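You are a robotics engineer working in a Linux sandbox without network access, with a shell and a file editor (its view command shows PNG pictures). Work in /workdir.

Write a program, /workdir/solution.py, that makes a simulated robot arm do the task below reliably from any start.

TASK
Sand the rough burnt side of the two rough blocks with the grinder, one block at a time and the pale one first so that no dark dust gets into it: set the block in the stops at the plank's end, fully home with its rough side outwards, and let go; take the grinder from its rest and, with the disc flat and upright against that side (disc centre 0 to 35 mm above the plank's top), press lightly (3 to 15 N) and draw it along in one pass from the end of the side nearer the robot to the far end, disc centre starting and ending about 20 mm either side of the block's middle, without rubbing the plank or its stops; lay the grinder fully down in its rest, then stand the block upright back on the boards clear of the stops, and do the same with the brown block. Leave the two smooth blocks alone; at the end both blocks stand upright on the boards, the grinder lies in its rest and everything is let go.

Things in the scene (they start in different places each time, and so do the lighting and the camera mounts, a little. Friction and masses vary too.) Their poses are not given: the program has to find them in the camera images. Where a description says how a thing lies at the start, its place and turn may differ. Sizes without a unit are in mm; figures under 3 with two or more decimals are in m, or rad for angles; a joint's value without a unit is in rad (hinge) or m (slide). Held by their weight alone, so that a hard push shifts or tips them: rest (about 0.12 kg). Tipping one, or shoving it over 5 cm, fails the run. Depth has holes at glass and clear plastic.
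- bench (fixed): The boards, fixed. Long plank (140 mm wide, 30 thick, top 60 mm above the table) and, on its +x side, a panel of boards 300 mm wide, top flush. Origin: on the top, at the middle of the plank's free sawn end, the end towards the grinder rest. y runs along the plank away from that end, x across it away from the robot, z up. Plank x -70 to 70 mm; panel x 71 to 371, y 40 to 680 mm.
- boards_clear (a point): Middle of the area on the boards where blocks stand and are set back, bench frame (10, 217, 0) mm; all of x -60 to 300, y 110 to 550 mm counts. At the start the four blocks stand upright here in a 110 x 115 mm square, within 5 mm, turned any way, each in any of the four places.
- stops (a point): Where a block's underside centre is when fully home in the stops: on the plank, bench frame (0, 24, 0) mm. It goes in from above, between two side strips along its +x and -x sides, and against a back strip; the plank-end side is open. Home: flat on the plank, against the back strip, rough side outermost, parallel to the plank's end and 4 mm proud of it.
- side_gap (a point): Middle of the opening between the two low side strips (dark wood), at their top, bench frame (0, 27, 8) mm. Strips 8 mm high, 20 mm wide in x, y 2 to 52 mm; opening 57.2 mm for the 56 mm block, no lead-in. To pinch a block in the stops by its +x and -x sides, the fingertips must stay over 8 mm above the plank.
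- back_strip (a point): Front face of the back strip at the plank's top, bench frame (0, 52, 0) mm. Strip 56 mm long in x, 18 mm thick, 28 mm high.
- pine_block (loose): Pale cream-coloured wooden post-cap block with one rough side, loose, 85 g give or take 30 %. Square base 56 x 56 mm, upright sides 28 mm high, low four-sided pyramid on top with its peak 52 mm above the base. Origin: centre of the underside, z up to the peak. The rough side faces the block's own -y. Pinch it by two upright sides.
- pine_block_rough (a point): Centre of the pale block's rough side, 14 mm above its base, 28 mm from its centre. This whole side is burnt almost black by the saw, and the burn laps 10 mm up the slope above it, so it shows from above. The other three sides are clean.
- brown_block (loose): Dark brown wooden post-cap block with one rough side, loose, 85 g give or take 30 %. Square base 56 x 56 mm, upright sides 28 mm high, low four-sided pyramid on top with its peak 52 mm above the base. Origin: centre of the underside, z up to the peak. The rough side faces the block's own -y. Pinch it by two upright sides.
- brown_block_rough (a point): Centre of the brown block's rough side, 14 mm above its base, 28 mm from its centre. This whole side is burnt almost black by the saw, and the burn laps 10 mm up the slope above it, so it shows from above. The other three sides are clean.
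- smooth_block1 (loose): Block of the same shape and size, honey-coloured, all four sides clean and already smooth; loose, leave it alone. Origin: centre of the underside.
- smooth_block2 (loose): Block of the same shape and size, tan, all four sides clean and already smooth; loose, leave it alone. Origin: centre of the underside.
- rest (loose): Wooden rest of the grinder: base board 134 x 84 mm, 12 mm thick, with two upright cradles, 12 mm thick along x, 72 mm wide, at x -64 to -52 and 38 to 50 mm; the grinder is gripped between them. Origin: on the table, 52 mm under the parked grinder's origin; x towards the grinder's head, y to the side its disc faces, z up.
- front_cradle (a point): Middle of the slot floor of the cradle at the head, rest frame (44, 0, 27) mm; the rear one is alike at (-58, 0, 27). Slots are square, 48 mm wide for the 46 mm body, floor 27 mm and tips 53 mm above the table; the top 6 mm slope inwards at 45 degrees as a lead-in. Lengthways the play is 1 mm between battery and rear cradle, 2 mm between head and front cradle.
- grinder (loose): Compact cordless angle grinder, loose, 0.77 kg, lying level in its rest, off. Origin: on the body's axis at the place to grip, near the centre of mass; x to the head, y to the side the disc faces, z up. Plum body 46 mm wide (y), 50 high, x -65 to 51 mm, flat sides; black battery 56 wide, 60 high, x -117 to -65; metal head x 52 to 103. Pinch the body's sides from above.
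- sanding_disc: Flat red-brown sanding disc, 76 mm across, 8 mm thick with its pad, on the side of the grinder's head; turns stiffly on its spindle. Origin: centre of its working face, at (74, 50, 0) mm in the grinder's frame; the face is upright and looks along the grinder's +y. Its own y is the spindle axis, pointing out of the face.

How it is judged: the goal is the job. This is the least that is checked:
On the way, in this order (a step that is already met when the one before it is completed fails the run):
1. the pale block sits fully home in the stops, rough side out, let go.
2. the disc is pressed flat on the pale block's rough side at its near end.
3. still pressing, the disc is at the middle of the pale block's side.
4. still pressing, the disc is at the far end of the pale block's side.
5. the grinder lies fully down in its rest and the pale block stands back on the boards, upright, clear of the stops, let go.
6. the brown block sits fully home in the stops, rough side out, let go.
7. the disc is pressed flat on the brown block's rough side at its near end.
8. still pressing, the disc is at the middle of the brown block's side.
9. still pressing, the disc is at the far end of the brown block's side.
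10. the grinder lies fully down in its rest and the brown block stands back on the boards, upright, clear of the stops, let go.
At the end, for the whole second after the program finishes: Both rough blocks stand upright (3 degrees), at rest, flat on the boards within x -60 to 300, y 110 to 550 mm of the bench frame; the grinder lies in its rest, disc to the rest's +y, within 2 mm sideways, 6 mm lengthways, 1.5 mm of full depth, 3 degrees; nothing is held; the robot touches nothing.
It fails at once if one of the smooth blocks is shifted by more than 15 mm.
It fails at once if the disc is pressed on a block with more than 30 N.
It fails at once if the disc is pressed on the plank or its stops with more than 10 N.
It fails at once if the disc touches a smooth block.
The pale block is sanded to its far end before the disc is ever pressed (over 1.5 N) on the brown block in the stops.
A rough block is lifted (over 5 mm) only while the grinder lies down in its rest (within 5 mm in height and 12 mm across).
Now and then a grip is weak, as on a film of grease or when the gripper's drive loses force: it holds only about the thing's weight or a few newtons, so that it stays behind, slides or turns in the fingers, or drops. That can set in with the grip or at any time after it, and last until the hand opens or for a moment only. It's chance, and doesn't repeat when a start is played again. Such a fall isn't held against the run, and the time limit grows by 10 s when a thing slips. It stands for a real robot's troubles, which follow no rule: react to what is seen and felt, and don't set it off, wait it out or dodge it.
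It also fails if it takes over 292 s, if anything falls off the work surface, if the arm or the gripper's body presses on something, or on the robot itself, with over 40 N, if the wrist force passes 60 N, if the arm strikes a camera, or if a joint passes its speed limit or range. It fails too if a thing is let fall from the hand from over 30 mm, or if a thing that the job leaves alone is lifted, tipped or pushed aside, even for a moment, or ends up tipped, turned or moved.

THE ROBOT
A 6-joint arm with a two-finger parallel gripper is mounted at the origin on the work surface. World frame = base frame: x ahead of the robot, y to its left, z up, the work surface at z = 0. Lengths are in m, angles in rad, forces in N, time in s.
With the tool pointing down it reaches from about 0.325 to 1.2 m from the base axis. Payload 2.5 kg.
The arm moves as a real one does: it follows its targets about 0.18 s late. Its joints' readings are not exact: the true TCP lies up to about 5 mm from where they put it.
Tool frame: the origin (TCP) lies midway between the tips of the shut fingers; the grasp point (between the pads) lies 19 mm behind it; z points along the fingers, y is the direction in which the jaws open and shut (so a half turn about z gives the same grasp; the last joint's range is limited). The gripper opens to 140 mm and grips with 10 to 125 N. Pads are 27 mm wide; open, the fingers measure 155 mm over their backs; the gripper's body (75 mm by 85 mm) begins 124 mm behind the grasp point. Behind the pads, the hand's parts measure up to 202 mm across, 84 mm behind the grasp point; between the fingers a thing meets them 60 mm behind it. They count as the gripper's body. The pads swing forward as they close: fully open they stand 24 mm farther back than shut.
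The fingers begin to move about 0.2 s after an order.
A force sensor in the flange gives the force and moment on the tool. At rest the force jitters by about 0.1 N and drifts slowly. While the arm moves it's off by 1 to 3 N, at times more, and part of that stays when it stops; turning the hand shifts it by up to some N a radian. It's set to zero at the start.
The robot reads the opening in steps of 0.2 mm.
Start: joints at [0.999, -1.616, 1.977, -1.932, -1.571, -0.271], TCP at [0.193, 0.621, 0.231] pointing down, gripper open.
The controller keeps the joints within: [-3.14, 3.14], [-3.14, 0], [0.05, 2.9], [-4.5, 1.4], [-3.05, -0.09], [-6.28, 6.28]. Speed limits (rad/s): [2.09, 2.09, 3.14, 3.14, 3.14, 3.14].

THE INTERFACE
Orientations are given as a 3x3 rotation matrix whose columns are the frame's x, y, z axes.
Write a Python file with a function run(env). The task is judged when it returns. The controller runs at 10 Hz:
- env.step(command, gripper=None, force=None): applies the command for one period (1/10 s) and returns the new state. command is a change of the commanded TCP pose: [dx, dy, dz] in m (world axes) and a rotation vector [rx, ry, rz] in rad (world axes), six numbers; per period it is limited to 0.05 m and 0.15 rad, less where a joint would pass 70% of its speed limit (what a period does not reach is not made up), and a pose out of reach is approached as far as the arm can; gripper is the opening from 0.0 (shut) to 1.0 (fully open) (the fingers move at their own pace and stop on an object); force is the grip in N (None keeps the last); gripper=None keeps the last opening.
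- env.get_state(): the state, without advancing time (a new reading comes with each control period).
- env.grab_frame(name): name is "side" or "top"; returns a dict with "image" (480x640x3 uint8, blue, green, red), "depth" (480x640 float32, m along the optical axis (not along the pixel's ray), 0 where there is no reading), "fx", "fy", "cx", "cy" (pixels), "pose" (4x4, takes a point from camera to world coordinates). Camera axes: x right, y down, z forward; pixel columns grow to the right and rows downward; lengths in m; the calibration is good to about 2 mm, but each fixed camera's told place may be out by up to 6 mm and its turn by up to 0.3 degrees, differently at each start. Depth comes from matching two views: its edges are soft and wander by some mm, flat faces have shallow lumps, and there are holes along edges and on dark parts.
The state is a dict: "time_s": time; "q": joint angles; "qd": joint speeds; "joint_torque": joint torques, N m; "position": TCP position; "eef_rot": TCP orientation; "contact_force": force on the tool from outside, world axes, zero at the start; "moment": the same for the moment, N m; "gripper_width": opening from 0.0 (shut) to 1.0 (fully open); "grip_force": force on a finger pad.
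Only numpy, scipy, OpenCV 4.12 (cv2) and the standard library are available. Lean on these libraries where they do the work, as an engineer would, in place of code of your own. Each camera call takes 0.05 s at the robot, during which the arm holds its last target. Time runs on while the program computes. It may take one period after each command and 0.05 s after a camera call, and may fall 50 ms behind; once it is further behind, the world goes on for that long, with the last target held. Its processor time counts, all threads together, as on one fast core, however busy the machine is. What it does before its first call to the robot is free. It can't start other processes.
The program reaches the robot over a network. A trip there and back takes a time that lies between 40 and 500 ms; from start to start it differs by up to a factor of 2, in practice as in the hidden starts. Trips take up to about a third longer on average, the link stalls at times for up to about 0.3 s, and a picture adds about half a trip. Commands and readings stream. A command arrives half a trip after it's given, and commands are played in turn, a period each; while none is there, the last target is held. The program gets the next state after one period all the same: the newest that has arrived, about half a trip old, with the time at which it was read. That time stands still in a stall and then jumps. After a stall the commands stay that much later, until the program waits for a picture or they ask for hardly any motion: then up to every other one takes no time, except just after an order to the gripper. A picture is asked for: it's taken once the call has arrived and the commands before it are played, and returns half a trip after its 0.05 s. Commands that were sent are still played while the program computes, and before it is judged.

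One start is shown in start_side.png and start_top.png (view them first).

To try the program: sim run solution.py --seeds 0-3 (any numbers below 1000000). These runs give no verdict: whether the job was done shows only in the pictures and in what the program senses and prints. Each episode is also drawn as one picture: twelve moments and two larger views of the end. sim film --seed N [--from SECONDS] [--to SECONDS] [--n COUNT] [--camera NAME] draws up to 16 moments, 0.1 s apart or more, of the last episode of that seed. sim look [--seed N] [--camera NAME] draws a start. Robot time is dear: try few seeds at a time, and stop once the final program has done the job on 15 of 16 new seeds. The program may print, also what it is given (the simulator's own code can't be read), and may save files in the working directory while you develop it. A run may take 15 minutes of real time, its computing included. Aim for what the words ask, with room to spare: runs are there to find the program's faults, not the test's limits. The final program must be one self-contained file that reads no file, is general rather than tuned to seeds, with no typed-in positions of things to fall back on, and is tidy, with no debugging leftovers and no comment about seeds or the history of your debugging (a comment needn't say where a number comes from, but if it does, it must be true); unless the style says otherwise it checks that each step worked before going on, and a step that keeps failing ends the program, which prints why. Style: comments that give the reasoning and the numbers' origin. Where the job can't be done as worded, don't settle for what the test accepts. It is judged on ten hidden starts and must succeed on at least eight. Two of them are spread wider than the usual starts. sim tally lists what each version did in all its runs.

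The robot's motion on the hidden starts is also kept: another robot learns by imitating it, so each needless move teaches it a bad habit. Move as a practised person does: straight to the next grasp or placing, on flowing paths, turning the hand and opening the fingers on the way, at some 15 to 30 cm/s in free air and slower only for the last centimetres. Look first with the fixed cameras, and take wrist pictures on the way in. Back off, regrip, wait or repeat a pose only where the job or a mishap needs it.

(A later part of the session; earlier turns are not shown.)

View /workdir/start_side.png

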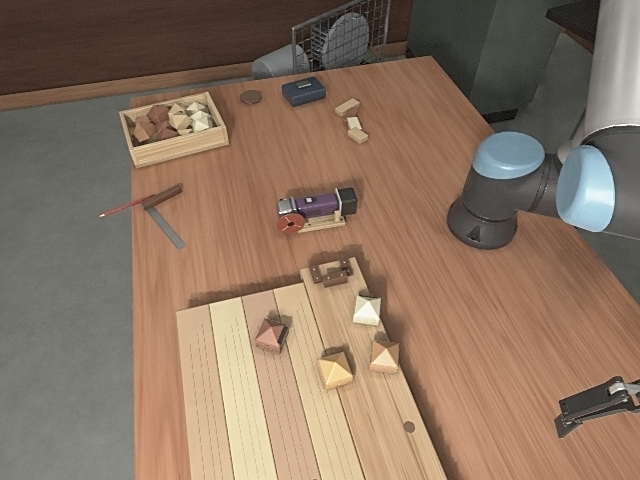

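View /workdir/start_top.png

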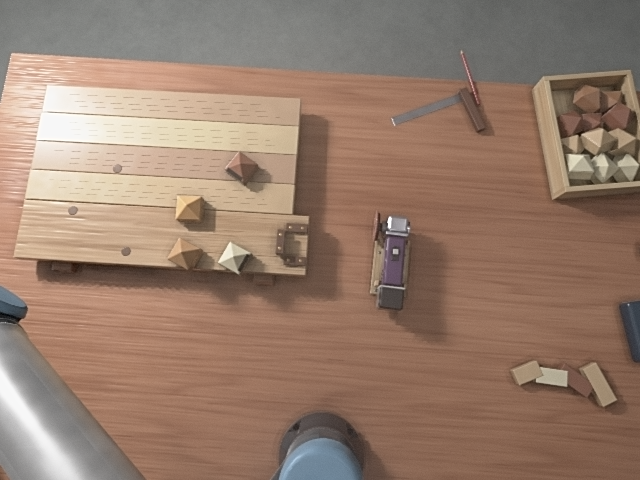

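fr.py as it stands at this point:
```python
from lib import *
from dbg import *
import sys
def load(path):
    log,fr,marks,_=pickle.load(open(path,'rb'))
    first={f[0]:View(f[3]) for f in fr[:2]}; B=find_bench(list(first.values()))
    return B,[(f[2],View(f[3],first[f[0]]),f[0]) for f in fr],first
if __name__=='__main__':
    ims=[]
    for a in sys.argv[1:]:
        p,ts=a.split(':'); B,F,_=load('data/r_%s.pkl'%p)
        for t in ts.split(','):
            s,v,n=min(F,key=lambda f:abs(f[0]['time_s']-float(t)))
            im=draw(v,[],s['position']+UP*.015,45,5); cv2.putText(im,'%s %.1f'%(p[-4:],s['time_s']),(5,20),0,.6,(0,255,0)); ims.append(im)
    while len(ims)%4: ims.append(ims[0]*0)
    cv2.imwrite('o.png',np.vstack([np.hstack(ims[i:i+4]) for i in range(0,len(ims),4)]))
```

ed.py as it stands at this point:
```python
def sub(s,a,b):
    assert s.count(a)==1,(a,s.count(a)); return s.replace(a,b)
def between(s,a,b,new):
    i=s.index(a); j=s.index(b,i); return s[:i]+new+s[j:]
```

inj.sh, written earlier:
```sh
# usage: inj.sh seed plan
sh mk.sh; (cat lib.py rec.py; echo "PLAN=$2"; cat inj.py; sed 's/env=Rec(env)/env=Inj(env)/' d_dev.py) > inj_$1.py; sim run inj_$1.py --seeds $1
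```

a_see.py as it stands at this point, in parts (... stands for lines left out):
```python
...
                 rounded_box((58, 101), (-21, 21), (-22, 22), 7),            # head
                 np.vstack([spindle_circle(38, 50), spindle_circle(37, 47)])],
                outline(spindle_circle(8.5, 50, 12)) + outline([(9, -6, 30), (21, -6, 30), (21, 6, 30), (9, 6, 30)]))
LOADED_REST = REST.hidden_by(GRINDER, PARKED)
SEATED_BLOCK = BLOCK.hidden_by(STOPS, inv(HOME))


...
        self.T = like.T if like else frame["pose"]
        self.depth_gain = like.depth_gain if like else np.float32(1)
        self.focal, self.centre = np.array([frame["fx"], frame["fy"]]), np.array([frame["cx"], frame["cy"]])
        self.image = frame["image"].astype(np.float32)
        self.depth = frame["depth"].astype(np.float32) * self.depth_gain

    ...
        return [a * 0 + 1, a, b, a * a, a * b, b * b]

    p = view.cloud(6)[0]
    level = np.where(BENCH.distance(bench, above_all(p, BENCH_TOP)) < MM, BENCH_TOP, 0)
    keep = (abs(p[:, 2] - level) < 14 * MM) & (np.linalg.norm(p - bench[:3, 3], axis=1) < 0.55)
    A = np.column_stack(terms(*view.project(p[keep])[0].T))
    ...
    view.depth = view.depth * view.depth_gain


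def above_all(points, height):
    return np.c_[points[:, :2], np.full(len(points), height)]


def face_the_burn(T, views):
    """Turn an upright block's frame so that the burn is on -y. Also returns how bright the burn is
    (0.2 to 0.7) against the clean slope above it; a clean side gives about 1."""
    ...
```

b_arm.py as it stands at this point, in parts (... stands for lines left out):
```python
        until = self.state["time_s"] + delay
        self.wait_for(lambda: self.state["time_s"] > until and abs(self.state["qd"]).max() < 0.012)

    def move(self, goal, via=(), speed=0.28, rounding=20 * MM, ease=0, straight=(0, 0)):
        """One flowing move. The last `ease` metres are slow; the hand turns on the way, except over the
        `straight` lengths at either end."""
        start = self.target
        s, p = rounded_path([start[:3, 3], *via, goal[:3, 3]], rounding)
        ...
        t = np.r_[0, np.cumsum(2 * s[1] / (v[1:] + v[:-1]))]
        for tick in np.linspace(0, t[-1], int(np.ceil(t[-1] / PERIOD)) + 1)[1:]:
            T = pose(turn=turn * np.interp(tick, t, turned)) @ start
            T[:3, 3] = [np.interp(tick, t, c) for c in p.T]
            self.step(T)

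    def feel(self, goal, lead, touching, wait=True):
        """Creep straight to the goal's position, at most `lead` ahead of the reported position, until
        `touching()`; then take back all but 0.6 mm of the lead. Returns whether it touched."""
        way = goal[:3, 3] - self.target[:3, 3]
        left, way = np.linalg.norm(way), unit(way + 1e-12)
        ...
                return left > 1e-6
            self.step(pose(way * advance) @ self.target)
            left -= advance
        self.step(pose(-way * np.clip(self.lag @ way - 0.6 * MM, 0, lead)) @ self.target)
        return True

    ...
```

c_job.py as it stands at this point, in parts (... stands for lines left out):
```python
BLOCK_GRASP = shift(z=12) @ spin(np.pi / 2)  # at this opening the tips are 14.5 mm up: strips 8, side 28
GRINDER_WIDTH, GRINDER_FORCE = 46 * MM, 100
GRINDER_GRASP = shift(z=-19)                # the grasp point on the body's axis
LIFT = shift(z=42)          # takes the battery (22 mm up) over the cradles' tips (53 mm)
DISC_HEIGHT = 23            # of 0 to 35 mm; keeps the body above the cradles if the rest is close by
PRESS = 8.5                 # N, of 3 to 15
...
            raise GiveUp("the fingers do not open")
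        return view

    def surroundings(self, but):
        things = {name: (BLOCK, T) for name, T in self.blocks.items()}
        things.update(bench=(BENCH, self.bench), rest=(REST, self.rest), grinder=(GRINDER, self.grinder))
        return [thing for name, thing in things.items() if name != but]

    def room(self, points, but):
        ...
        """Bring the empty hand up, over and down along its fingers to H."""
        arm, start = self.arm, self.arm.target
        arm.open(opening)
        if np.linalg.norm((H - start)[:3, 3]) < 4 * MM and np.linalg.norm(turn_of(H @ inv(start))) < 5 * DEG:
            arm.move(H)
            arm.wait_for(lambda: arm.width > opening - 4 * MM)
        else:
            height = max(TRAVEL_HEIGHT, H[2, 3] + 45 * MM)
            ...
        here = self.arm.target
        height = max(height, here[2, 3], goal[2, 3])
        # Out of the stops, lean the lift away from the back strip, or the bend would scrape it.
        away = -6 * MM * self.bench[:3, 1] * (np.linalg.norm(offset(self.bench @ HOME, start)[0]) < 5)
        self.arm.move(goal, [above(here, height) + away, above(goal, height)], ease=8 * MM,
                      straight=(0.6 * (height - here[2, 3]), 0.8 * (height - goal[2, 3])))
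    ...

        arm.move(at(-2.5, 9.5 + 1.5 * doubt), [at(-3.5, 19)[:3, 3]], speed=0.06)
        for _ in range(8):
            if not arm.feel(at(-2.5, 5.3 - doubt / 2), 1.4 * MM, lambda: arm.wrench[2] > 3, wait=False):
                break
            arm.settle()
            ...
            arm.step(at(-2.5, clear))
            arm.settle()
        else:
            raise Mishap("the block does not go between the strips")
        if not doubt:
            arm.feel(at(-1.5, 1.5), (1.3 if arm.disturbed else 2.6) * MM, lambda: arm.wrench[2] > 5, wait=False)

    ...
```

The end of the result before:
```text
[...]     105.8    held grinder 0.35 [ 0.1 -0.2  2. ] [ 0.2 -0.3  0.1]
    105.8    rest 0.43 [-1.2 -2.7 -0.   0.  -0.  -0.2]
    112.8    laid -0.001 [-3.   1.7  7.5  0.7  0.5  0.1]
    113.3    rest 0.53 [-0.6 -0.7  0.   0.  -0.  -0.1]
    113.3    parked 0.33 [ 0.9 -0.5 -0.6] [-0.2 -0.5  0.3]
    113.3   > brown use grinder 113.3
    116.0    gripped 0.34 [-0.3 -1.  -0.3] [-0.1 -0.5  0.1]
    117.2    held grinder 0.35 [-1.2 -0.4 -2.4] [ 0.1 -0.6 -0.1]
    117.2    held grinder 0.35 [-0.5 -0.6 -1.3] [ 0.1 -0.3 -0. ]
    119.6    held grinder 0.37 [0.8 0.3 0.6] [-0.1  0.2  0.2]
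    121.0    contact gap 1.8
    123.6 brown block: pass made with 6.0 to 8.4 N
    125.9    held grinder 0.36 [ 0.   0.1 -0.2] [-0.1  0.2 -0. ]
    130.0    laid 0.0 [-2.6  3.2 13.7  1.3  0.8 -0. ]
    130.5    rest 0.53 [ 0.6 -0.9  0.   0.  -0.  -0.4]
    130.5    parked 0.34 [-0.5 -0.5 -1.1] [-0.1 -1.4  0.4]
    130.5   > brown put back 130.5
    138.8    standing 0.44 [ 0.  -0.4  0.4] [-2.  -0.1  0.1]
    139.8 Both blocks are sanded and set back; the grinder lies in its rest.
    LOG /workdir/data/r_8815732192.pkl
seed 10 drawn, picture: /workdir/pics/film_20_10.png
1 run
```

```bash
cd /workdir; sim film --seed 10 --from 36 --to 75 --n 16 --camera side; sim tally | tail -8; python3 fr.py 8697872379:11.1,27.8,36.1,39.2,60.9,94.5,95.8,103.5; ls -t pics | head -1
```

View /workdir/o.png

```text
picture: /workdir/pics/part_1_10.png
version 3, dev.py: 2 runs, on seeds 0-1; peak wrist force 31 N, highest fall 0 mm, largest shift of a thing to be left alone 0 mm
version 4, dev.py: 4 runs, on seeds 2-5; peak wrist force 35 N, highest fall 0 mm, largest shift of a thing to be left alone 0 mm
version 5, inj_6.py: 1 runs, on seeds 6; peak wrist force 55 N, highest fall 12 mm, largest shift of a thing to be left alone 0 mm
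version 6, inj_7.py: 1 runs, on seeds 7; peak wrist force 33 N, highest fall 29 mm, largest shift of a thing to be left alone 0 mm
version 7, inj_8.py: 1 runs, on seeds 8; peak wrist force 21 N, highest fall 43 mm, largest shift of a thing to be left alone 0 mm
version 8, inj_9.py: 1 runs, on seeds 9; peak wrist force 34 N, highest fall 39 mm, largest shift of a thing to be left alone 0 mm
version 9, inj_10.py: 1 runs, on seeds 10; peak wrist force 23 N, highest fall 36 mm, largest shift of a thing to be left alone 0 mm
The program as it stands hasn't run.
part_1_10.png
```

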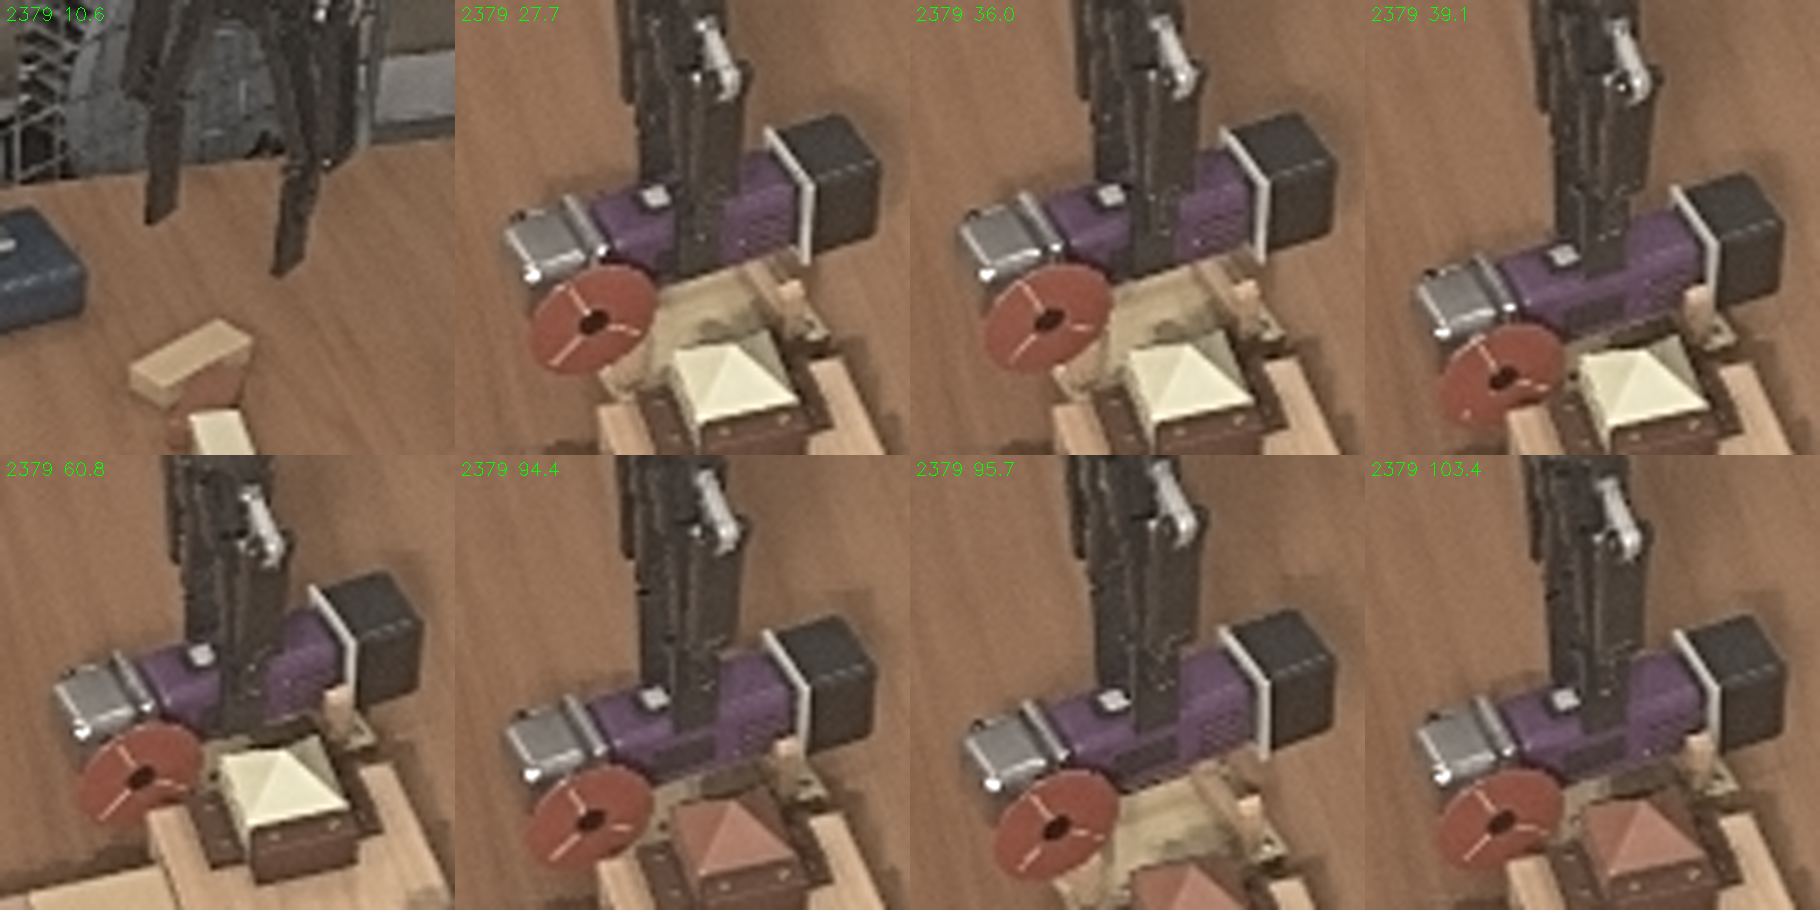

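View /workdir/pics/part_1_10.png

```bash
cd /workdir; cat c_job.py | sed -n '/# ---- grinder/,$p'
```

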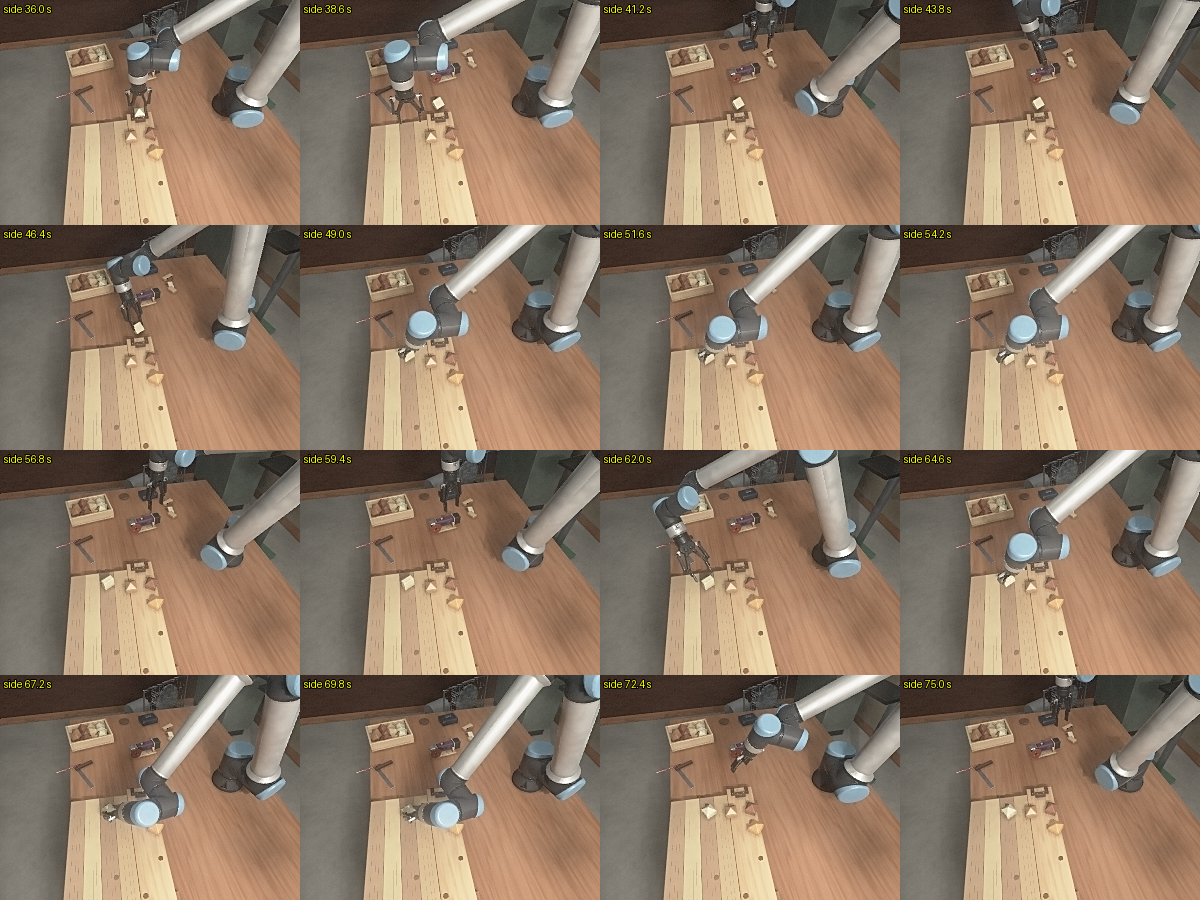

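```text
    # ---- grinder

    def see_held_grinder(self, view, sweep=False):
        """Between the pads the grinder can only slide and pitch, which one picture measures well."""
        held = self.held
        sigma = freedom(15, 0.3, 15, 0.2, 15, 0.3)
        T, match = fit(GRINDER, held, [view], sigma, (4, 3, 2, 1.5, 1.5))
        if match < 0.28:
            pitched = [held @ shift(z=-15) @ spin(a * DEG, Y) for a in range(-60, 61, 4)]
            S = search(GRINDER, pitched, [view], 26, (held[:3, 0], held[:3, 2]))
            T, match = max((T, match), fit(GRINDER, S, [view], sigma), key=lambda f: f[1])
        print("   held grinder", "%.2f" % match, *np.round(offset(held, T), 1))  # DBG
        if match < 0.18:
            raise Mishap("the grinder is not where the hand should have it")
        return T

    def has_slipped(self, seen, allowed):
        slid, turned = offset(self.held, seen)
        return max(abs(slid[0]), abs(slid[2]) - 1, abs(turned[1])) > allowed

    def see_rest(self, views, span, turns, shape=REST):
        T = search(shape, [self.rest @ spin(a * DEG) for a in turns], views, span)
        T, match = fit(shape, T, views, FLAT)
        print("   rest", "%.2f" % match, np.round(offset(self.rest, T), 1).ravel())  # DBG
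        return T if match > 0.2 else self.rest

    def lies_in_rest(self, views):
        """Check by sight, and note where both are. Caught on a cradle, the grinder would be 20 mm too
        high or 13 degrees out of level."""
        rest = self.see_rest(views, 6, (0,), LOADED_REST)
        T, match = fit(GRINDER, rest @ PARKED, views, freedom(5, 5, 0.5, 0.3, 5, 3))
        slid, turned = offset(rest @ PARKED, T)
        print("   parked", "%.2f" % match, slid.round(1), turned.round(1))  # DBG
        self.parked = match > 0.25 and abs(slid[:2]).max() < 4 and abs(turned[1:]).max() < 4
        if self.parked:
            self.rest = levelled((T + rest) / 2, 0)
            self.grinder = self.rest @ PARKED
        return self.parked

    def take_grinder(self):
        """Grip the grinder and lift it straight up until it is clear of everything."""
        arm, T, from_rest = self.arm, self.grinder, self.parked
        if from_rest:
            H, opening = self.hand_at(T @ GRINDER_GRASP) if self.park_hand is None else self.park_hand, OPENING
        else:
            options = [(up / 3 + abs(along) / 4 + 3 * (opening < OPENING),
                        T @ shift(along, 0, up) @ GRINDER_GRASP, opening)
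                       for up, along, opening in product((0, 6, 12, 18), (0, -12, 12, -24), (OPENING, 64 * MM))]
            _, H, opening = self.best_grasp(options, "grinder")
            # Closing shifts the grinder by the error in its place: make sure that is away from the plank.
            H = self.hand_at(H @ shift(y=-3))
        H = arm.handier(H)
        self.reach(H, opening)
        self.parked, self.park_hand = False, H if from_rest else None
        arm.close_on(GRINDER_WIDTH, GRINDER_FORCE)
        view = self.look(wait=0)
        arm.confirm_grip(GRINDER_WIDTH)
        # Closing has centred the grinder, and its rest with it.
        if from_rest:
            T, match = fit(GRINDER, search(GRINDER, [T], [view], 12), [view], freedom(5, 5, 0.2, 0.2, 0.2, 0.5))
        else:
            T = T @ shift(y=offset(T, self.hand)[0][1])
            T, match = fit(GRINDER, T, [view], freedom(5, 0.3, 5, 0.5, 3, 0.5))
        print("   gripped", "%.2f" % match, *np.round(offset(self.grinder, T), 1))  # DBG
        self.note_grip(T, centred=from_rest)
        self.grinder = T
        if from_rest:
            self.rest = levelled(T, 0)
            return arm.move(LIFT @ H, speed=0.15)
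        # After a fall its disc may lie against the plank, or under it: draw it out before lifting.
        corners = apply(T, GRINDER.corners)
        lift = max(75 * MM - corners[:, 2].min(), 25 * MM)

        def lack_of_room(out):
            swept = np.vstack([corners + out + UP * z for z in np.linspace(9 * MM, lift, 8)])
            return max(0, 8 * MM - self.room(swept, "grinder").min()) + 0.05 * np.linalg.norm(out)

        out = min((-self.bench[:3, 1] * d * MM for d in (0, 6, 12, 20, 30)), key=lack_of_room)
        via = [H[:3, 3] + out + UP * 2 * MM] if out.any() else []
        arm.move(pose(out + UP * lift) @ H, via, speed=0.08, rounding=4 * MM)

    def sand(self, name):
        """One pass along the block's side. Returns whether it was made."""
        arm, inwards = self.arm, self.bench[:3, 1]

        def at(x, gap):
            return self.holding_at(self.bench @ shift(x, -4 - gap, DISC_HEIGHT) @ inv(DISC))

        # Square the grinder up 30 mm out, where neither its battery nor its disc can reach the plank.
        via = above(at(-20, 30), arm.target[2, 3])
        arm.move(at(-20, 7), [via], ease=8 * MM, straight=(0, 25 * MM))
        view = self.look()
        seen = self.see_held_grinder(view)
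        if arm.weak or self.has_slipped(seen, 4):
            self.note_grip(seen)
            self.park_hand = None
            return False
        print("   yfit", offset(self.held, fit(GRINDER, self.held, [view], freedom(3, 3, 0.2, 0.2, 0.2, 1))[0])[0].round(1))  # DBG
        arm.disturbed = False
        arm.move(at(-20, 3.5))
        if not arm.feel(at(-20, -5), 1.0 * MM, lambda: arm.push(inwards) > 2):
            return False
        gap = -offset(at(-20, 0), arm.target)[0][1] * np.sign(arm.target[:3, 1] @ inwards)
        print("   contact gap %.1f" % gap)  # DBG

        # Integral force control. At 8 N/mm the loop gain is 0.13 a period, well damped under 4 periods' delay.
        def press_at(x):
            nonlocal gap
            stamp = arm.state["time_s"]
            arm.step(at(x, gap))
            if arm.state["time_s"] > stamp:
                gap += 0.016 * (arm.push(inwards) - PRESS)
            return arm.push(inwards)

        good = 0
        for _ in range(20):
            good = good + 1 if abs(press_at(-20) - PRESS) < 3.5 else 0
            if good == 3 or arm.disturbed:
                break
        if good < 3 or arm.disturbed:
            return False
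        # 40 mm in 1.8 s, and 0.5 s more for the arm to arrive.
        u = np.linspace(0, 1, 19)[1:]
        forces = []
        for x in np.r_[-20 + 40 * u * u * (3 - 2 * u), [20] * 5]:
            forces.append(press_at(x))
            if arm.disturbed or not 3.5 < forces[-1] < 14.5:
                return False
        print(f"{name} block: pass made with {min(forces):.1f} to {max(forces):.1f} N")
        return True

    def over_rest(self, height, nudge=0.0):
        """The arm pose that holds the grinder `height` mm over its place. As long as it has not moved in
        the fingers, the pose it was taken from is more exact than any picture. The lengthways play is
        2 mm at the head and 1 mm at the battery: when going by sight, aim for its middle."""
        if self.park_hand is None:
            H = self.holding_at(self.rest @ PARKED @ shift(-0.5))
        else:
            H = pose(-self.arm.sag) @ self.park_hand
        return pose(self.rest[:3, 0] * nudge * MM) @ shift(z=height) @ H

    def back_to_rest(self):
        """Carry the grinder to just over its rest, backing straight off if it is at the plank."""
        arm, here, goal = self.arm, self.arm.target, self.over_rest(LIFT[2, 3] / MM)
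        out = -self.bench[:3, 1] * 25 * MM * (apply(inv(self.bench), self.held[:3, 3])[1] > -75 * MM)
        # A grinder that hangs askew needs its lowest corner raised over the cradles first.
        sunk = max(0, 60 * MM - apply(self.held, GRINDER.corners[:-48])[:, 2].min())
        height = max(here[2, 3] + sunk, goal[2, 3])
        via = [above(here, height) + out] + [above(goal, height)] * int(height > goal[2, 3] + 5 * MM)
        arm.move(goal, via, ease=4 * MM, straight=(np.linalg.norm(via[0] - here[:3, 3]), 0))

    def lay_grinder(self):
        """Lay the held grinder in its rest. Returns whether it had kept its place in the fingers."""
        arm, kept, nudge = self.arm, True, 0.0
        self.back_to_rest()
        for attempt in range(5):
            view = self.look()
            seen = self.see_held_grinder(view)
            kept = kept and not self.has_slipped(seen, 4)
            if self.has_slipped(seen, 1.5):
                self.park_hand = None
            doubt = 5 if self.park_hand is None else 2.5 * self.has_slipped(seen, 0.9)
            if self.park_hand is None:
                far = self.has_slipped(seen, 6)
                self.note_grip(seen)
                self.rest = self.see_rest([view], 12, (-4, 0, 4))
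                arm.move(self.over_rest(LIFT[2, 3] / MM, nudge), speed=0.1)
                if far and attempt < 2:
                    continue
                arm.settle()
                arm.tare()
            arm.disturbed = False
            # The battery meets the cradles' tips 31 mm up and the collar 27 mm up: feel through there.
            arm.move(self.over_rest(32.5 + doubt / 2, nudge))
            if not arm.feel(self.over_rest(24, nudge), 2.4 * MM, lambda: arm.wrench[2] > 5, wait=False):
                if not arm.disturbed:
                    arm.move(self.over_rest(2.5 + doubt, nudge), speed=0.07)
                arm.feel(self.over_rest(-5, nudge), 1.3 * MM, lambda: arm.wrench[2] > 3.5)
                break
            arm.settle()
            force, moment = arm.wrench.reshape(2, 3) @ self.rest[:3, :3]
            nudge += 1.2 * np.sign(-moment[1] - SENSOR_HEIGHT * force[0])      # towards the end that caught
            print("   cradle", force.round(1), moment.round(2), nudge)  # DBG
            arm.move(self.over_rest(LIFT[2, 3] / MM, nudge))
        else:
            raise GiveUp("the grinder does not go into its rest")
        print("   laid", (arm.target - self.over_rest(0))[2, 3].round(4), arm.wrench.round(1))  # DBG
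        if not self.lies_in_rest([self.let_go()]):
            raise Mishap("the grinder does not lie in its rest")
        return kept

    def use_grinder(self, name):
        """Take the grinder, make the pass if it is still to be made, and lay the grinder down."""
        from_rest, passed = self.parked, False
        self.take_grinder()
        # Make sure that it has come along before a sideways move could drag the rest.
        view = self.look()
        seen = self.see_held_grinder(view)
        slipped = self.has_slipped(seen, 4)
        if from_rest and not slipped:
            # Its height is known from the grasp, so this clear view gives the better sideways place.
            level = fit(GRINDER, self.held, [view], freedom(3, 3, 0.2, 0.2, 0.2, 0.5))[0]
            self.rest = pose((level - self.held)[:3, 3] * (1, 1, 0)) @ self.rest
            print("   level", offset(self.held, level)[0].round(1))  # DBG
            self.note_grip(level, centred=True)
            seen = self.see_held_grinder(view)
        self.note_grip(seen)
        if slipped:
            self.park_hand = None
            if seen[2, 3] < self.grinder[2, 3] + 10 * MM and tilt_of(inv(self.grinder) @ seen) < 6 * DEG:
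                raise Mishap("the grinder has stayed behind")
        if slipped or self.arm.weak:
            print("grinder: it slips in the fingers; laying it down for a new grip")
        elif from_rest and not self.sanded and self.seat_hand is not None:
            passed = self.sand(name)
            if not passed:
                print(f"{name} block: the pass was broken off; laying the grinder down for a new grip")
        # A pass counts only if the disc is known to have stayed in its place throughout.
        if self.lay_grinder() and passed:
            self.sanded = True

    # ---- after a mishap

    def survey(self):
        """Swing the empty hand 45 degrees aside, where the arm hides nothing from either camera, and look."""
        arm = self.arm
        here = arm.target
        bearing = min(np.arctan2(here[1, 3], here[0, 3]), np.arctan2(self.bench[1, 3], self.bench[0, 3])) - 45 * DEG
        goal = pose((0.5 * np.cos(bearing), 0.5 * np.sin(bearing), 0.22), UP * yaw_of(here))
        out = here[:3, 3] + here[:3, 2] * max(0.17 - here[2, 3], 0.02)
        arm.move(goal, [out], rounding=35 * MM, straight=(0.08, 0))
        return [self.look("top"), self.look("side", wait=0)]

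    def strange_points(self, views, but, centre, radius):
        """Points near `centre` that belong to no known thing but the named one."""
        p = np.vstack([view.cloud()[0] for view in views])
        p = p[(np.linalg.norm(p[:, :2] - centre[:2], axis=1) < radius) & (p[:, 2] > 12 * MM) & (p[:, 2] < 0.19)]
        p = p[np.linalg.norm(p[:, :2], axis=1) > np.where(p[:, 2] > 0.07, 0.29, 0.15)]    # the robot's shoulder and base
        return p[self.room(p, but) > 7 * MM]

    def recover_block(self, name):
        """Mostly the block has just stayed where it was, and one look from here shows that."""
        T = self.see_standing(self.blocks[name], self.let_go(), span=10)
        if T is None or tilt_of(self.blocks[name]) > 30 * DEG:
            self.find_block_again(name, self.survey())
        else:
            self.blocks[name] = T

    def find_block_again(self, name, views):
        site = self.bench[:3, 3]
        for other, T in self.blocks.items():        # in its fall it may have nudged them
            if other != name:
                moved, match = fit(BLOCK, search(BLOCK, [T], views, 12), views, FLAT)
                self.blocks[other] = moved if match > 0.3 else T
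        p = self.strange_points(views, name, (site + self.blocks[name][:3, 3]) / 2, 0.35)
        # A block rests on its base, on a side, or on a face of its pyramid.
        lying = [spin(a * DEG) @ spin(tip * DEG, X) for tip in (0, 90, 139.4) for a in range(0, 360 if tip else 90, 30)]
        best, best_match = None, 0.2
        for patch in clusters(p, thinnest=6)[:3]:
            centre = p[patch].mean(0) - 10 * MM * UP
            T, match = match_cloud(BLOCK, [pose(centre) @ R @ shift(z=-20) for R in lying], p[patch], views)
            print("   stray", len(patch), "%.2f" % match, offset(self.bench, T)[0].round(1), "tilt %.1f" % (tilt_of(T) / DEG))  # DBG
            if match > best_match and len(patch) > 200:
                best, best_match = T, match
        if best is None:
            raise GiveUp(f"the {name} block is nowhere to be seen")
        if tilt_of(best) < 3.5 * DEG:
            floor = min((0, BENCH_TOP), key=lambda z: abs(best[2, 3] - z))
            if abs(best[2, 3] - floor) < 4 * MM:
                best = fit(BLOCK, levelled(best, floor), views, FLAT)[0]
        self.blocks[name] = face_the_burn(best, views)[0]

    def recover_grinder(self, name):
        if self.lies_in_rest([self.let_go()]):
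            self.park_hand = None
            return
        views = self.survey()
        self.rest, self.park_hand = self.see_rest(views, 40, range(-24, 25, 4)), None
        if not self.lies_in_rest(views):
            body = plum_points(views)
            centre = body.mean(0)
            axis = np.linalg.svd(body - centre, full_matrices=False)[2][0]
            lying = []
            for x, roll in product((axis, -axis), range(0, 360, 45)):
                T = pose(centre - 18 * MM * UP) @ spin(np.arctan2(x[1], x[0])) @ spin(-np.arcsin(x[2]), Y)
                lying.append(T @ spin(roll * DEG, X) @ shift(7))
            self.grinder, match = match_cloud(GRINDER, lying, self.strange_points(views, "grinder", centre, 0.13), views)
            print("   stray grinder", "%.2f" % match, *np.round(offset(self.rest, self.grinder), 1))  # DBG
            if match < 0.18:
                raise GiveUp("cannot make out how the grinder lies")
            if tilt_of(self.grinder) > 60 * DEG:
                raise GiveUp("the grinder has rolled over and cannot be gripped by its sides")
        # It may have struck the block.
        home = self.bench @ HOME
        T = self.see_standing(home, views[0], span=4)
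        if T is None or np.linalg.norm(offset(home, T)[0]) > 3:
            self.seat_hand = None
            self.find_block_again(name, views)

    # ---- the whole

    def is_set_back(self, name):
        T = self.blocks[name]
        x, y, z = offset(self.bench, T)[0]
        return -45 < x < 285 and 125 < y < 535 and abs(z) < 1 and tilt_of(T) < 0.5 * DEG

    def do_block(self, name):
        """Choose each step from how things stand, so that the work resumes rightly after any mishap."""
        self.sanded, tries = False, Counter()
        while not (self.sanded and self.parked and self.is_set_back(name)):
            if not self.parked or (self.seat_hand is not None and not self.sanded):
                step = self.use_grinder
            elif tilt_of(self.blocks[name]) > 30 * DEG:
                step = self.stand_up
            else:
                step = self.put_back if self.sanded else self.seat_block
            doing = step.__name__.replace("_", " ")
            tries[doing] += 1
            if tries[doing] > TRIES:
                raise GiveUp(f"{name} block: '{doing}' keeps failing")
            print("  >", name, doing, "%.1f" % self.arm.state["time_s"])  # DBG
            try:
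                step(name)
            except Mishap as mishap:
                print(f"{name} block, {doing}: {mishap}")
                if step == self.use_grinder:
                    self.recover_grinder(name)
                else:
                    self.recover_block(name)

    def run(self):
        for name in ("pale", "brown"):
            self.do_block(name)
        self.withdraw()
        self.arm.hold(3)


def run(env):
    try:
        Job(env).run()
        print("Both blocks are sanded and set back; the grinder lies in its rest.")
    except GiveUp as reason:
        print(f"Stopped: {reason}.")
```

```bash
cd /workdir; python3 - <<'E'
from ed import *
s=open('a_see.py').read()
s=sub(s,"LOADED_REST = REST.hidden_by(GRINDER, PARKED)\n","")
s=sub(s,'''        self.image = frame["image"].astype(np.float32)''','''        # Dim scenes are brightened, so that one set of contrast thresholds serves.
        self.exposure = like.exposure if like else float(np.clip(110 / frame["image"].mean(), 1, 2))
        self.image = frame["image"].astype(np.float32) * self.exposure''')
s=sub(s,"    level = np.where(BENCH.distance(bench, above_all(p, BENCH_TOP)) < MM, BENCH_TOP, 0)","    over_boards = BENCH.distance(bench, p * (1, 1, 0) + UP * BENCH_TOP) < MM\n    level = BENCH_TOP * over_boards")
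s=between(s,"def above_all","def face_the_burn","")
open('a_see.py','w').write(s)

s=open('b_arm.py').read()
s=sub(s,'''ease=0, straight=(0, 0)):
        """One flowing move. The last `ease` metres are slow; the hand turns on the way, except over the
        `straight` lengths at either end."""''','''ease=0, straight=(0, 0), unless=lambda: False):
        """One flowing move. The last `ease` metres are slow; the hand turns on the way, except over the
        `straight` lengths at either end. Returns False if `unless()` cut it short."""''')
s=sub(s,"for c in p.T]\n            self.step(T)\n","for c in p.T]\n            self.step(T)\n            if unless():\n                return False\n        return True\n")
s=sub(s,"touching, wait=True):","touching, wait=True, keep=0.6 * MM):")
s=sub(s,"then take back all but 0.6 mm of the lead","then take back all but `keep` of the lead")
s=sub(s,"self.lag @ way - 0.6 * MM","self.lag @ way - keep")
s=sub(s,"    def move(self",'''    def steady_wrench(self):
        self.settle()
        first = self.wrench
        self.step()
        return (first + self.wrench) / 2

    def move(self''')
open('b_arm.py','w').write(s)

s=open('c_job.py').read()
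s=sub(s,"[:3, 3]) < 4 * MM and np.linalg.norm(turn_of(H @ inv(start))) < 5 * DEG:\n            arm.move(H)\n","[:3, 3]) < 9 * MM and np.linalg.norm(turn_of(H @ inv(start))) < 6 * DEG:\n            arm.move(H)     # a new grip on the spot\n")
s=sub(s,"away = -6 * MM","away = -4 * MM")
s=between(s,"            if not arm.feel(at(-2.5, 5.3","        else:\n            raise Mishap(\"the block does not go",'''            if not arm.feel(at(-2.5, 5.3 - doubt / 2), 1.4 * MM, lambda: arm.wrench[2] > 3, wait=False, keep=0.9 * MM):
                break
            pressed, level = arm.steady_wrench(), height()
            if pressed[2] < 3:
                continue
            # Where does it bear? Pressed less lifted cancels the sensor's drift.
            arm.step(at(-2.5, level + 0.7))
            force, moment = (pressed - arm.steady_wrench()).reshape(2, 3) @ home[:3, :3]
            lever = SENSOR_HEIGHT + BLOCK_GRASP[2, 3]
            contact = np.array([-moment[1] - lever * force[0], moment[0] - lever * force[1]]) / max(force[2], 1)
            print("   strip", x, "%.1f" % level, force.round(1), (contact / MM).round(0))  # DBG
            if level < 4 or (arm.disturbed and abs(contact[0]) < 12 * MM):
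                return      # it has slid down in the fingers and is on the plank already
            # It sits on a strip. The play is 1.2 mm, so step off by less than that. A change of side
            # means that a corner catches: turn that in too.
            side, end = np.sign(contact)
            if side == -last_side:
                stride = max(stride / 2, 0.3)
                yaw += side * end * 0.35 * DEG
            x, last_side = x - side * stride, side
            arm.step(at(-2.5, level + 0.7))
            arm.step()
''')
s=between(s,"    # ---- grinder","    def take_grinder",'''    # ---- grinder

    def see_held_grinder(self, view):
        """Between the pads the grinder can only slide and pitch, which one picture measures well."""
        arm, held = self.arm, self.held
        sigma = freedom(15, 0.3, 15, 0.2, 15, 0.3)
        T, match = fit(GRINDER, held, [view], sigma, (4, 3, 2, 1.5, 1.5))
        if match < 0.29 or arm.disturbed:       # a true fit matches 0.3 to 0.45, a false one under 0.2
            pitched = [held @ shift(z=-15) @ spin(a * DEG, Y) for a in range(-60, 61, 4)]
            S = search(GRINDER, pitched, [view], 26, (held[:3, 0], held[:3, 2]))
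            T, match = max((T, match), fit(GRINDER, S, [view], sigma), key=lambda f: f[1])
        print("   held grinder", "%.2f" % match, *np.round(offset(held, T), 1))  # DBG
        if match < 0.2:
            arm.feel(shift(z=-60) @ arm.target, 1.5 * MM, lambda: arm.wrench[2] > 3)    # so that it does not fall
            raise Mishap("cannot make out how the grinder hangs")
        return T

    def slip_of(self, seen):
        """How far the grinder has moved in the fingers: mm or degrees, about alike at its ends.
        Height reads about 1 mm less surely than the others."""
        slid, turned = offset(self.held, seen)
        return max(abs(slid[0]), abs(slid[2]) - 1, abs(turned[1]))

    def check_grinder(self, allowed):
        """Look at the held grinder, and take its new place if it has slipped by more than `allowed`."""
        seen = self.see_held_grinder(self.look())
        slip, self.arm.disturbed = self.slip_of(seen), False
        if slip > allowed:
            self.note_grip(seen)
            self.park_hand = None
        return slip

    def find_rest(self, views, span, turns):
        """Find the rest if it may have been knocked. A doubtful fit or a tiny shift changes nothing."""
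        shape = REST
        for other, T in self.surroundings("rest", "grinder"):
            shape = shape.hidden_by(other, inv(self.rest) @ T)
        T, match = fit(shape, search(shape, [self.rest @ spin(a * DEG) for a in turns], views, span), views, FLAT)
        slid, turned = offset(self.rest, T)
        print("   rest", "%.2f" % match, slid.round(1), turned.round(1))  # DBG
        if match > 0.28 and (abs(slid[0]) > 2 or abs(slid[1]) > 3.5 or abs(turned[2]) > 2):
            self.rest = T

    def lies_in_rest(self, views):
        """Only in its rest does the grinder lie level at this height: caught on a cradle it would be 20 mm
        higher or 13 degrees out of level, on the table 20 mm lower and rolled by 8 degrees."""
        T, match = fit(GRINDER, search(GRINDER, [self.rest @ PARKED], views, 6), views, FLAT)
        slid, turned = offset(T, fit(GRINDER, T, views, LOOSE)[0])
        print("   parked", "%.2f" % match, *np.round(offset(self.rest @ PARKED, T), 1), slid.round(1), turned.round(1))  # DBG
        self.parked = match > 0.24 and abs(slid[2]) < 6 and abs(turned[:2]).max() < 4.5
        if self.parked:
            self.grinder, self.rest = T, levelled(T, 0)
        return self.parked

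''')
s=sub(s,"def surroundings(self, but):","def surroundings(self, *but):")
s=sub(s,"for name, thing in things.items() if name != but]","for name, thing in things.items() if name not in but]")
s=between(s,"    def take_grinder","    # ---- after a mishap",'''    def grip_grinder(self, H, opening=OPENING):
        self.reach(H, opening)
        self.parked = False
        self.arm.close_on(GRINDER_WIDTH, GRINDER_FORCE)
        view = self.look(wait=0)
        self.arm.confirm_grip(GRINDER_WIDTH)
        return view

    def take_from_rest(self):
        """Lift the grinder out of its rest. Returns whether it hangs as it was gripped."""
        arm = self.arm
        H = arm.handier(self.hand_at(self.grinder @ GRINDER_GRASP) if self.park_hand is None else self.park_hand)
        view = self.grip_grinder(H)
        # Closing has centred the grinder, and its rest with it.
        level = freedom(5, 5, 0.2, 0.2, 0.2, 0.5)
        T = fit(GRINDER, search(GRINDER, [self.grinder], [view], 14), [view], level)[0]
        print("   gripped", *np.round(offset(self.grinder, T), 1))  # DBG
        self.note_grip(T, centred=True)
        self.grinder, self.rest, self.park_hand = T, levelled(T, 0), H
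        arm.move(shift(z=LIFT) @ H, speed=0.15)
        # Make sure that it has come along before a sideways move could drag the rest.
        view = self.look()
        seen = self.see_held_grinder(view)
        if self.slip_of(seen) > 4 or arm.disturbed:
            self.note_grip(seen)
            self.park_hand, arm.disturbed = None, False
            return False
        # Its height is known from the grasp, so this clearer view gives the better sideways place.
        T = fit(GRINDER, self.held, [view], level)[0]
        self.rest = pose((T - self.held)[:3, 3] * (1, 1, 0)) @ self.rest
        self.note_grip(T, centred=True)
        self.note_grip(self.see_held_grinder(view))     # later pictures are compared with this one
        return True

    def take_from_table(self):
        """Pick the grinder up from wherever it has fallen."""
        arm, T = self.arm, self.grinder
        options = [(up / 3 + abs(along) / 4 + 3 * (opening < OPENING), T @ shift(along, 0, up) @ GRINDER_GRASP, opening)
                   for up, along, opening in product((0, 6, 12, 18), (0, -12, 12, -24), (OPENING, 64 * MM))]
        _, H, opening = self.best_grasp(options, "grinder")
        # Closing shifts the grinder by the error in its place: make sure that is away from the plank.
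        H = arm.handier(self.hand_at(H @ shift(y=-2.5)))
        view = self.grip_grinder(H, opening)
        T = fit(GRINDER, T @ shift(y=offset(T, self.hand)[0][1]), [view], freedom(5, 0.3, 5, 0.5, 3, 0.5))[0]
        self.note_grip(T)
        # Its disc may lie against the plank, or under it or the block: draw it out before lifting.
        corners = apply(T, GRINDER.corners)
        lift = max(75 * MM - corners[:, 2].min(), 25 * MM)

        def lack_of_room(out):
            swept = np.vstack([corners + out + UP * z for z in np.linspace(9 * MM, lift, 8)])
            return max(0, 8 * MM - self.room(swept, "grinder").min()) + 0.05 * np.linalg.norm(out)

        out = min((-self.bench[:3, 1] * d * MM for d in (0, 6, 12, 20, 30)), key=lack_of_room)
        via = [H[:3, 3] + out + UP * 2 * MM] if out.any() else []
        arm.move(pose(out + UP * lift) @ H, via, speed=0.08, rounding=4 * MM)
        self.grinder = T
        self.check_grinder(0)

    def sand(self, name):
        """One pass along the block's side. Returns whether it was made."""
        arm, inwards = self.arm, self.bench[:3, 1]

        def at(x, gap):
            """The disc's centre `x` mm from the block's middle, its face `gap` mm off the rough side."""
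            return self.holding_at(self.bench @ HOME @ shift(x, -28 - gap, DISC_HEIGHT) @ inv(DISC))

        # Square the grinder up 30 mm out, where neither its battery nor its disc can reach the plank.
        arm.move(at(-20, 7), [above(at(-20, 30), arm.target[2, 3])], ease=8 * MM, straight=(0, 25 * MM))
        if self.check_grinder(4) > 4 or arm.weak:
            return False
        arm.move(at(-20, 3.5))      # the side has always been within 3 mm of where it was expected
        touched = arm.feel(at(-20, -5), 1.0 * MM, lambda: arm.push(inwards) > 2 or arm.disturbed)
        gap = (at(-20, 0) - arm.target)[:3, 3] @ inwards / MM
        print("   contact gap %.1f" % gap)  # DBG

        # Integral force control. The loop gain is 0.13 to 0.22 a period; under 4 periods' delay the limit is 0.35.
        def press_at(x):
            nonlocal gap
            stamp = arm.state["time_s"]
            arm.step(at(x, gap))
            if arm.state["time_s"] > stamp:
                gap += 0.016 * (arm.push(inwards) - PRESS)
            return arm.push(inwards)

        good = 0
        for _ in range(20 * touched):
            good = good + 1 if abs(press_at(-20) - PRESS) < 3.5 else 0
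            if good == 3 or arm.disturbed:
                break
        # 40 mm in 1.8 s, and 0.5 s more for the arm to arrive.
        u = np.linspace(0, 1, 19)[1:]
        forces = [arm.push(inwards)]
        for x in np.r_[-20 + 40 * u * u * (3 - 2 * u), [20] * 5]:
            if good < 3 or arm.disturbed or not 3.5 < forces[-1] < 14.5:
                arm.move(pose(-inwards * 10 * MM) @ arm.target)
                self.check_grinder(1.5)
                return False
            forces.append(press_at(x))
        print(f"{name} block: pass made with {min(forces):.1f} to {max(forces):.1f} N")
        return True

    def over_rest(self, height, nudge=0.0):
        """The arm pose that holds the grinder `height` mm over its place. As long as it has not moved in
        the fingers, the pose it was taken from is more exact than any picture. The lengthways play is
        2 mm at the head and 1 mm at the battery: when going by sight, aim for its middle."""
        if self.park_hand is None:
            H = self.holding_at(self.rest @ PARKED @ shift(-0.5))
        else:
            H = pose(-self.arm.sag) @ self.park_hand
        return pose(self.rest[:3, 0] * nudge * MM) @ shift(z=height) @ H

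    def is_down(self):
        """Whether the grinder has slid down to where it lay last, so that the fingers need only let go."""
        slid, turned = offset(self.grinder, self.held)
        return np.linalg.norm(slid) < 9 and np.linalg.norm(turned) < 5

    def back_to_rest(self):
        """Carry the grinder to just over its rest, backing straight off if it is at the plank. If the
        grip falters on the way, see how it hangs before it can sweep into the cradles."""
        arm = self.arm
        for _ in range(TRIES):
            if self.is_down():
                raise Mishap("the grinder has stayed behind")
            here, goal = arm.target, self.over_rest(LIFT)
            at_plank = offset(self.bench, self.held)[0][1] > -75
            # A grinder that hangs askew needs its lowest corner raised over the cradles first.
            body = GRINDER.corners[GRINDER.corners[:, 1] < 40 * MM]
            sunk = max(0, 60 * MM - apply(self.held, body)[:, 2].min())
            height = max(here[2, 3] + sunk, goal[2, 3])
            via = [above(here, height) - self.bench[:3, 1] * 25 * MM * at_plank]
            via += [above(goal, height)] * int(height > goal[2, 3] + 5 * MM)
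            firm = not arm.weak
            if arm.move(goal, via, ease=4 * MM, straight=(np.linalg.norm(via[0] - here[:3, 3]), 0),
                        unless=lambda: firm and arm.disturbed):
                return
            self.check_grinder(1.5)
        raise GiveUp("the grip on the grinder keeps faltering")

    def lay_grinder(self, just_sanded):
        arm, nudge = self.arm, 0.0
        self.back_to_rest()
        for attempt in range(TRIES):
            unfelt = attempt == 0 and not arm.disturbed
            slip = self.check_grinder(1.5)
            if just_sanded and unfelt and slip > 4:
                self.sanded = False         # it may have been out of place during the pass
            if self.is_down():
                break
            doubt = 2.5 * (slip > 0.9)
            if self.park_hand is None:
                doubt = 5
                arm.move(self.over_rest(LIFT, nudge), speed=0.1)
                if slip > 6 and attempt < 2:
                    continue                # a big correction is checked by another picture
                arm.settle()
                arm.tare()
            # The battery meets the cradles' tips 31 mm up and the collar 27 mm up: feel through there.
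            arm.move(self.over_rest(32.5 + doubt / 2, nudge))
            if not arm.feel(self.over_rest(24, nudge), 2.4 * MM, lambda: arm.wrench[2] > 5, wait=False):
                if not arm.disturbed:
                    arm.move(self.over_rest(2.5 + doubt, nudge), speed=0.07)
                arm.feel(self.over_rest(-5, nudge), 1.3 * MM, lambda: arm.wrench[2] > 3.5)
                break
            force, moment = arm.steady_wrench().reshape(2, 3) @ self.rest[:3, :3]
            print("   cradle", force.round(1), moment.round(2), nudge)  # DBG
            arm.move(self.over_rest(LIFT, nudge))
            if not arm.disturbed:
                nudge += 1.2 * np.sign(-moment[1] - SENSOR_HEIGHT * force[0])      # towards the end that caught
                if attempt >= 2:
                    self.find_rest([self.look()], 12, (-4, 0, 4))
                    self.park_hand = None
        else:
            raise GiveUp("the grinder does not go into its rest")
        print("   laid", (arm.target - self.over_rest(0))[2, 3].round(4), arm.wrench.round(1))  # DBG
        if not self.lies_in_rest([self.let_go()]):
            raise Mishap("the grinder does not lie in its rest")

    def use_grinder(self, name):
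        """Take the grinder, make the pass if the grip is sound, and lay the grinder down."""
        just_sanded = False
        if not self.parked:
            self.take_from_table()
        else:
            self.sanded = just_sanded = self.take_from_rest() and self.sand(name)
            if not self.sanded:
                print(f"{name} block: no pass made with this grip; laying the grinder down for a new one")
        self.lay_grinder(just_sanded)

''')
s=sub(s,"LIFT = shift(z=42)          # takes","LIFT = 42                   # mm; takes")
s=sub(s,'''        if self.lies_in_rest([self.let_go()]):
            self.park_hand = None
            return
        views = self.survey()
        self.rest, self.park_hand = self.see_rest(views, 40, range(-24, 25, 4)), None
''','''        self.park_hand = None
        if self.lies_in_rest([self.let_go()]):
            return
        views = self.survey()
        self.find_rest(views, 40, range(-24, 25, 4))
''')
s=sub(s,'''        arm = self.arm
        here = arm.target
        bearing''','''        arm, here = self.arm, self.arm.target
        bearing''')
open('c_job.py','w').write(s)
E
sh inj.sh 9 "[('contact gap',1,10,7),('pass made',1,3,7)]" > o6.txt; sh inj.sh 11 "[('GRIP100',1,14,7),('pass made',1,11,7)]" > o7.txt; cat o6.txt o7.txt
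```

```text
seed 9: ran (32.32 s, 1.11 s of it while the program computed)
  peaks (forces smoothed over 0.04 s; joint_speed as a share of its limit): {'wrist_N': 20.32, 'joint_speed': 0.53}
  printed:
      0.8   > pale seat block 0.0
      8.5    hover 0.50 [ 3.67 -0.26 -0.01] [-0.5 -0.1 -1.4] [2.8 0.1 0. ] False
     12.2    back True [0.  0.8 1.5] [ 0.6 -6.4 -1.2 -2.  -0.   0.1]
     13.3    standing 0.50 [0.7 2.8 0.3] [ 3.1 -0.1  1.8]
     13.3    home [ 0.6 -1.   0.   0.  -0.   0.7]
     13.3   > pale use grinder 13.3
     16.8    gripped [2.  0.4 0. ] [ 0.3 -0.7  0.7]
     18.0    held grinder 0.39 [-0.7  0.1 -0.1] [0.1 0.1 0.2]
     18.0    held grinder 0.39 [0. 0. 0.] [ 0.1  0.1 -0. ]
     19.6    held grinder 0.41 [-0.1 -0.4 -0.1] [0.  0.1 0.1]
     22.4    contact gap -1.8
     23.4 INJECT 0
     24.9    held grinder 0.22 [ -1.8  -0.4 -14.1] [ -0.3 -15.4   0.4]
     24.9 pale block: no pass made with this grip; laying the grinder down for a new one
     25.2 INJECT 1
     26.3    held grinder 0.17 [  9.6  -0.  -37.2] [ -0.2 -59.6  -0. ]
     26.6 pale block, use grinder: it has left the fingers
     27.2    parked 0.15 [-8.1  9.1 -0. ] [ 0. -0. -3.] [-22.5 -52.6 -58.5] [11.7  5.   4.7]
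     30.6    rest 0.37 [ -1.2 -20.9  -0. ] [-0.  -0.   9.5]
     30.6    parked 0.11 [-2.4 -0.8 -0. ] [ 0. -0. -1.] [  1.9 -10.8 -32.5] [ 2.6 -2.  -1.2]
     31.0    stray grinder 0.30 [-70.4 119.6  46.9] [-94.    9.  -23.9]
     31.0 Stopped: the grinder has rolled over and cannot be gripped by its sides.
    LOG /workdir/data/r_9008632380.pkl
seed 9 drawn, picture: /workdir/pics/film_21_9.png
1 run
seed 11: stopped at 24.86 s: the force at the wrist passed 60 N (24.86 s, 1.0 s of it while the program computed)
  peaks (forces smoothed over 0.04 s; joint_speed as a share of its limit): {'wrist_N': 60.95, 'joint_speed': 0.31}
  printed:
      0.7   > pale seat block 0.0
      6.9    hover 0.49 [-1.89 -0.04 -0.03] [-0.2  0.6 -1.5] [ 3.6  0.1 -0.2] False
     10.5    back True [0.  1.2 1.5] [-1.6 -6.1  0.8 -2.   0.5 -0.1]
     11.4    standing 0.54 [ 0.9  1.3 -1.3] [ 2.8 -1.8  0.4]
     11.4    home [ 0.7 -0.3 -0.   0.  -0.  -0.3]
     11.4   > pale use grinder 11.4
     15.3    gripped [ 1.2 -6.6  0.1] [ 0.1 -0.2 -0.1]
     16.4    held grinder 0.37 [-0.1  0.2 -2.2] [ 0.3 -0.7  0.3]
     16.4    held grinder 0.38 [ 0.3 -0.4 -0.7] [ 0.3 -0.4  0.4]
     16.5 INJECT 0
     17.6 pale block, use grinder: it has left the fingers
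     18.2    parked 0.18 [-8.2 13.5 -0. ] [  0.    0.  -10.3] [-1.9 -3.8 -4.4] [ 7.2  3.9 -3.6]
     21.6    rest 0.12 [-2.5 35.4 -0. ] [ 0.   0.  14.4]
     21.6    parked 0.08 [-6.4 -0.8 -0. ] [-0.  -0.  -0.9] [  4.5  -5.1 -13.9] [ -0.4 -10.4   5.1]
     22.0    stray grinder 0.32 [-18.6 107.7  32.7] [8.8 0.9 9.9]
     22.0    standing 0.55 [ 0.3  2.3 -0.5] [ 4.5 -0.6  0.6]
     22.0   > pale use grinder 21.3
    LOG /workdir/data/r_9037381784.pkl
seed 11 drawn, picture: /workdir/pics/film_22_11.png
1 run
```

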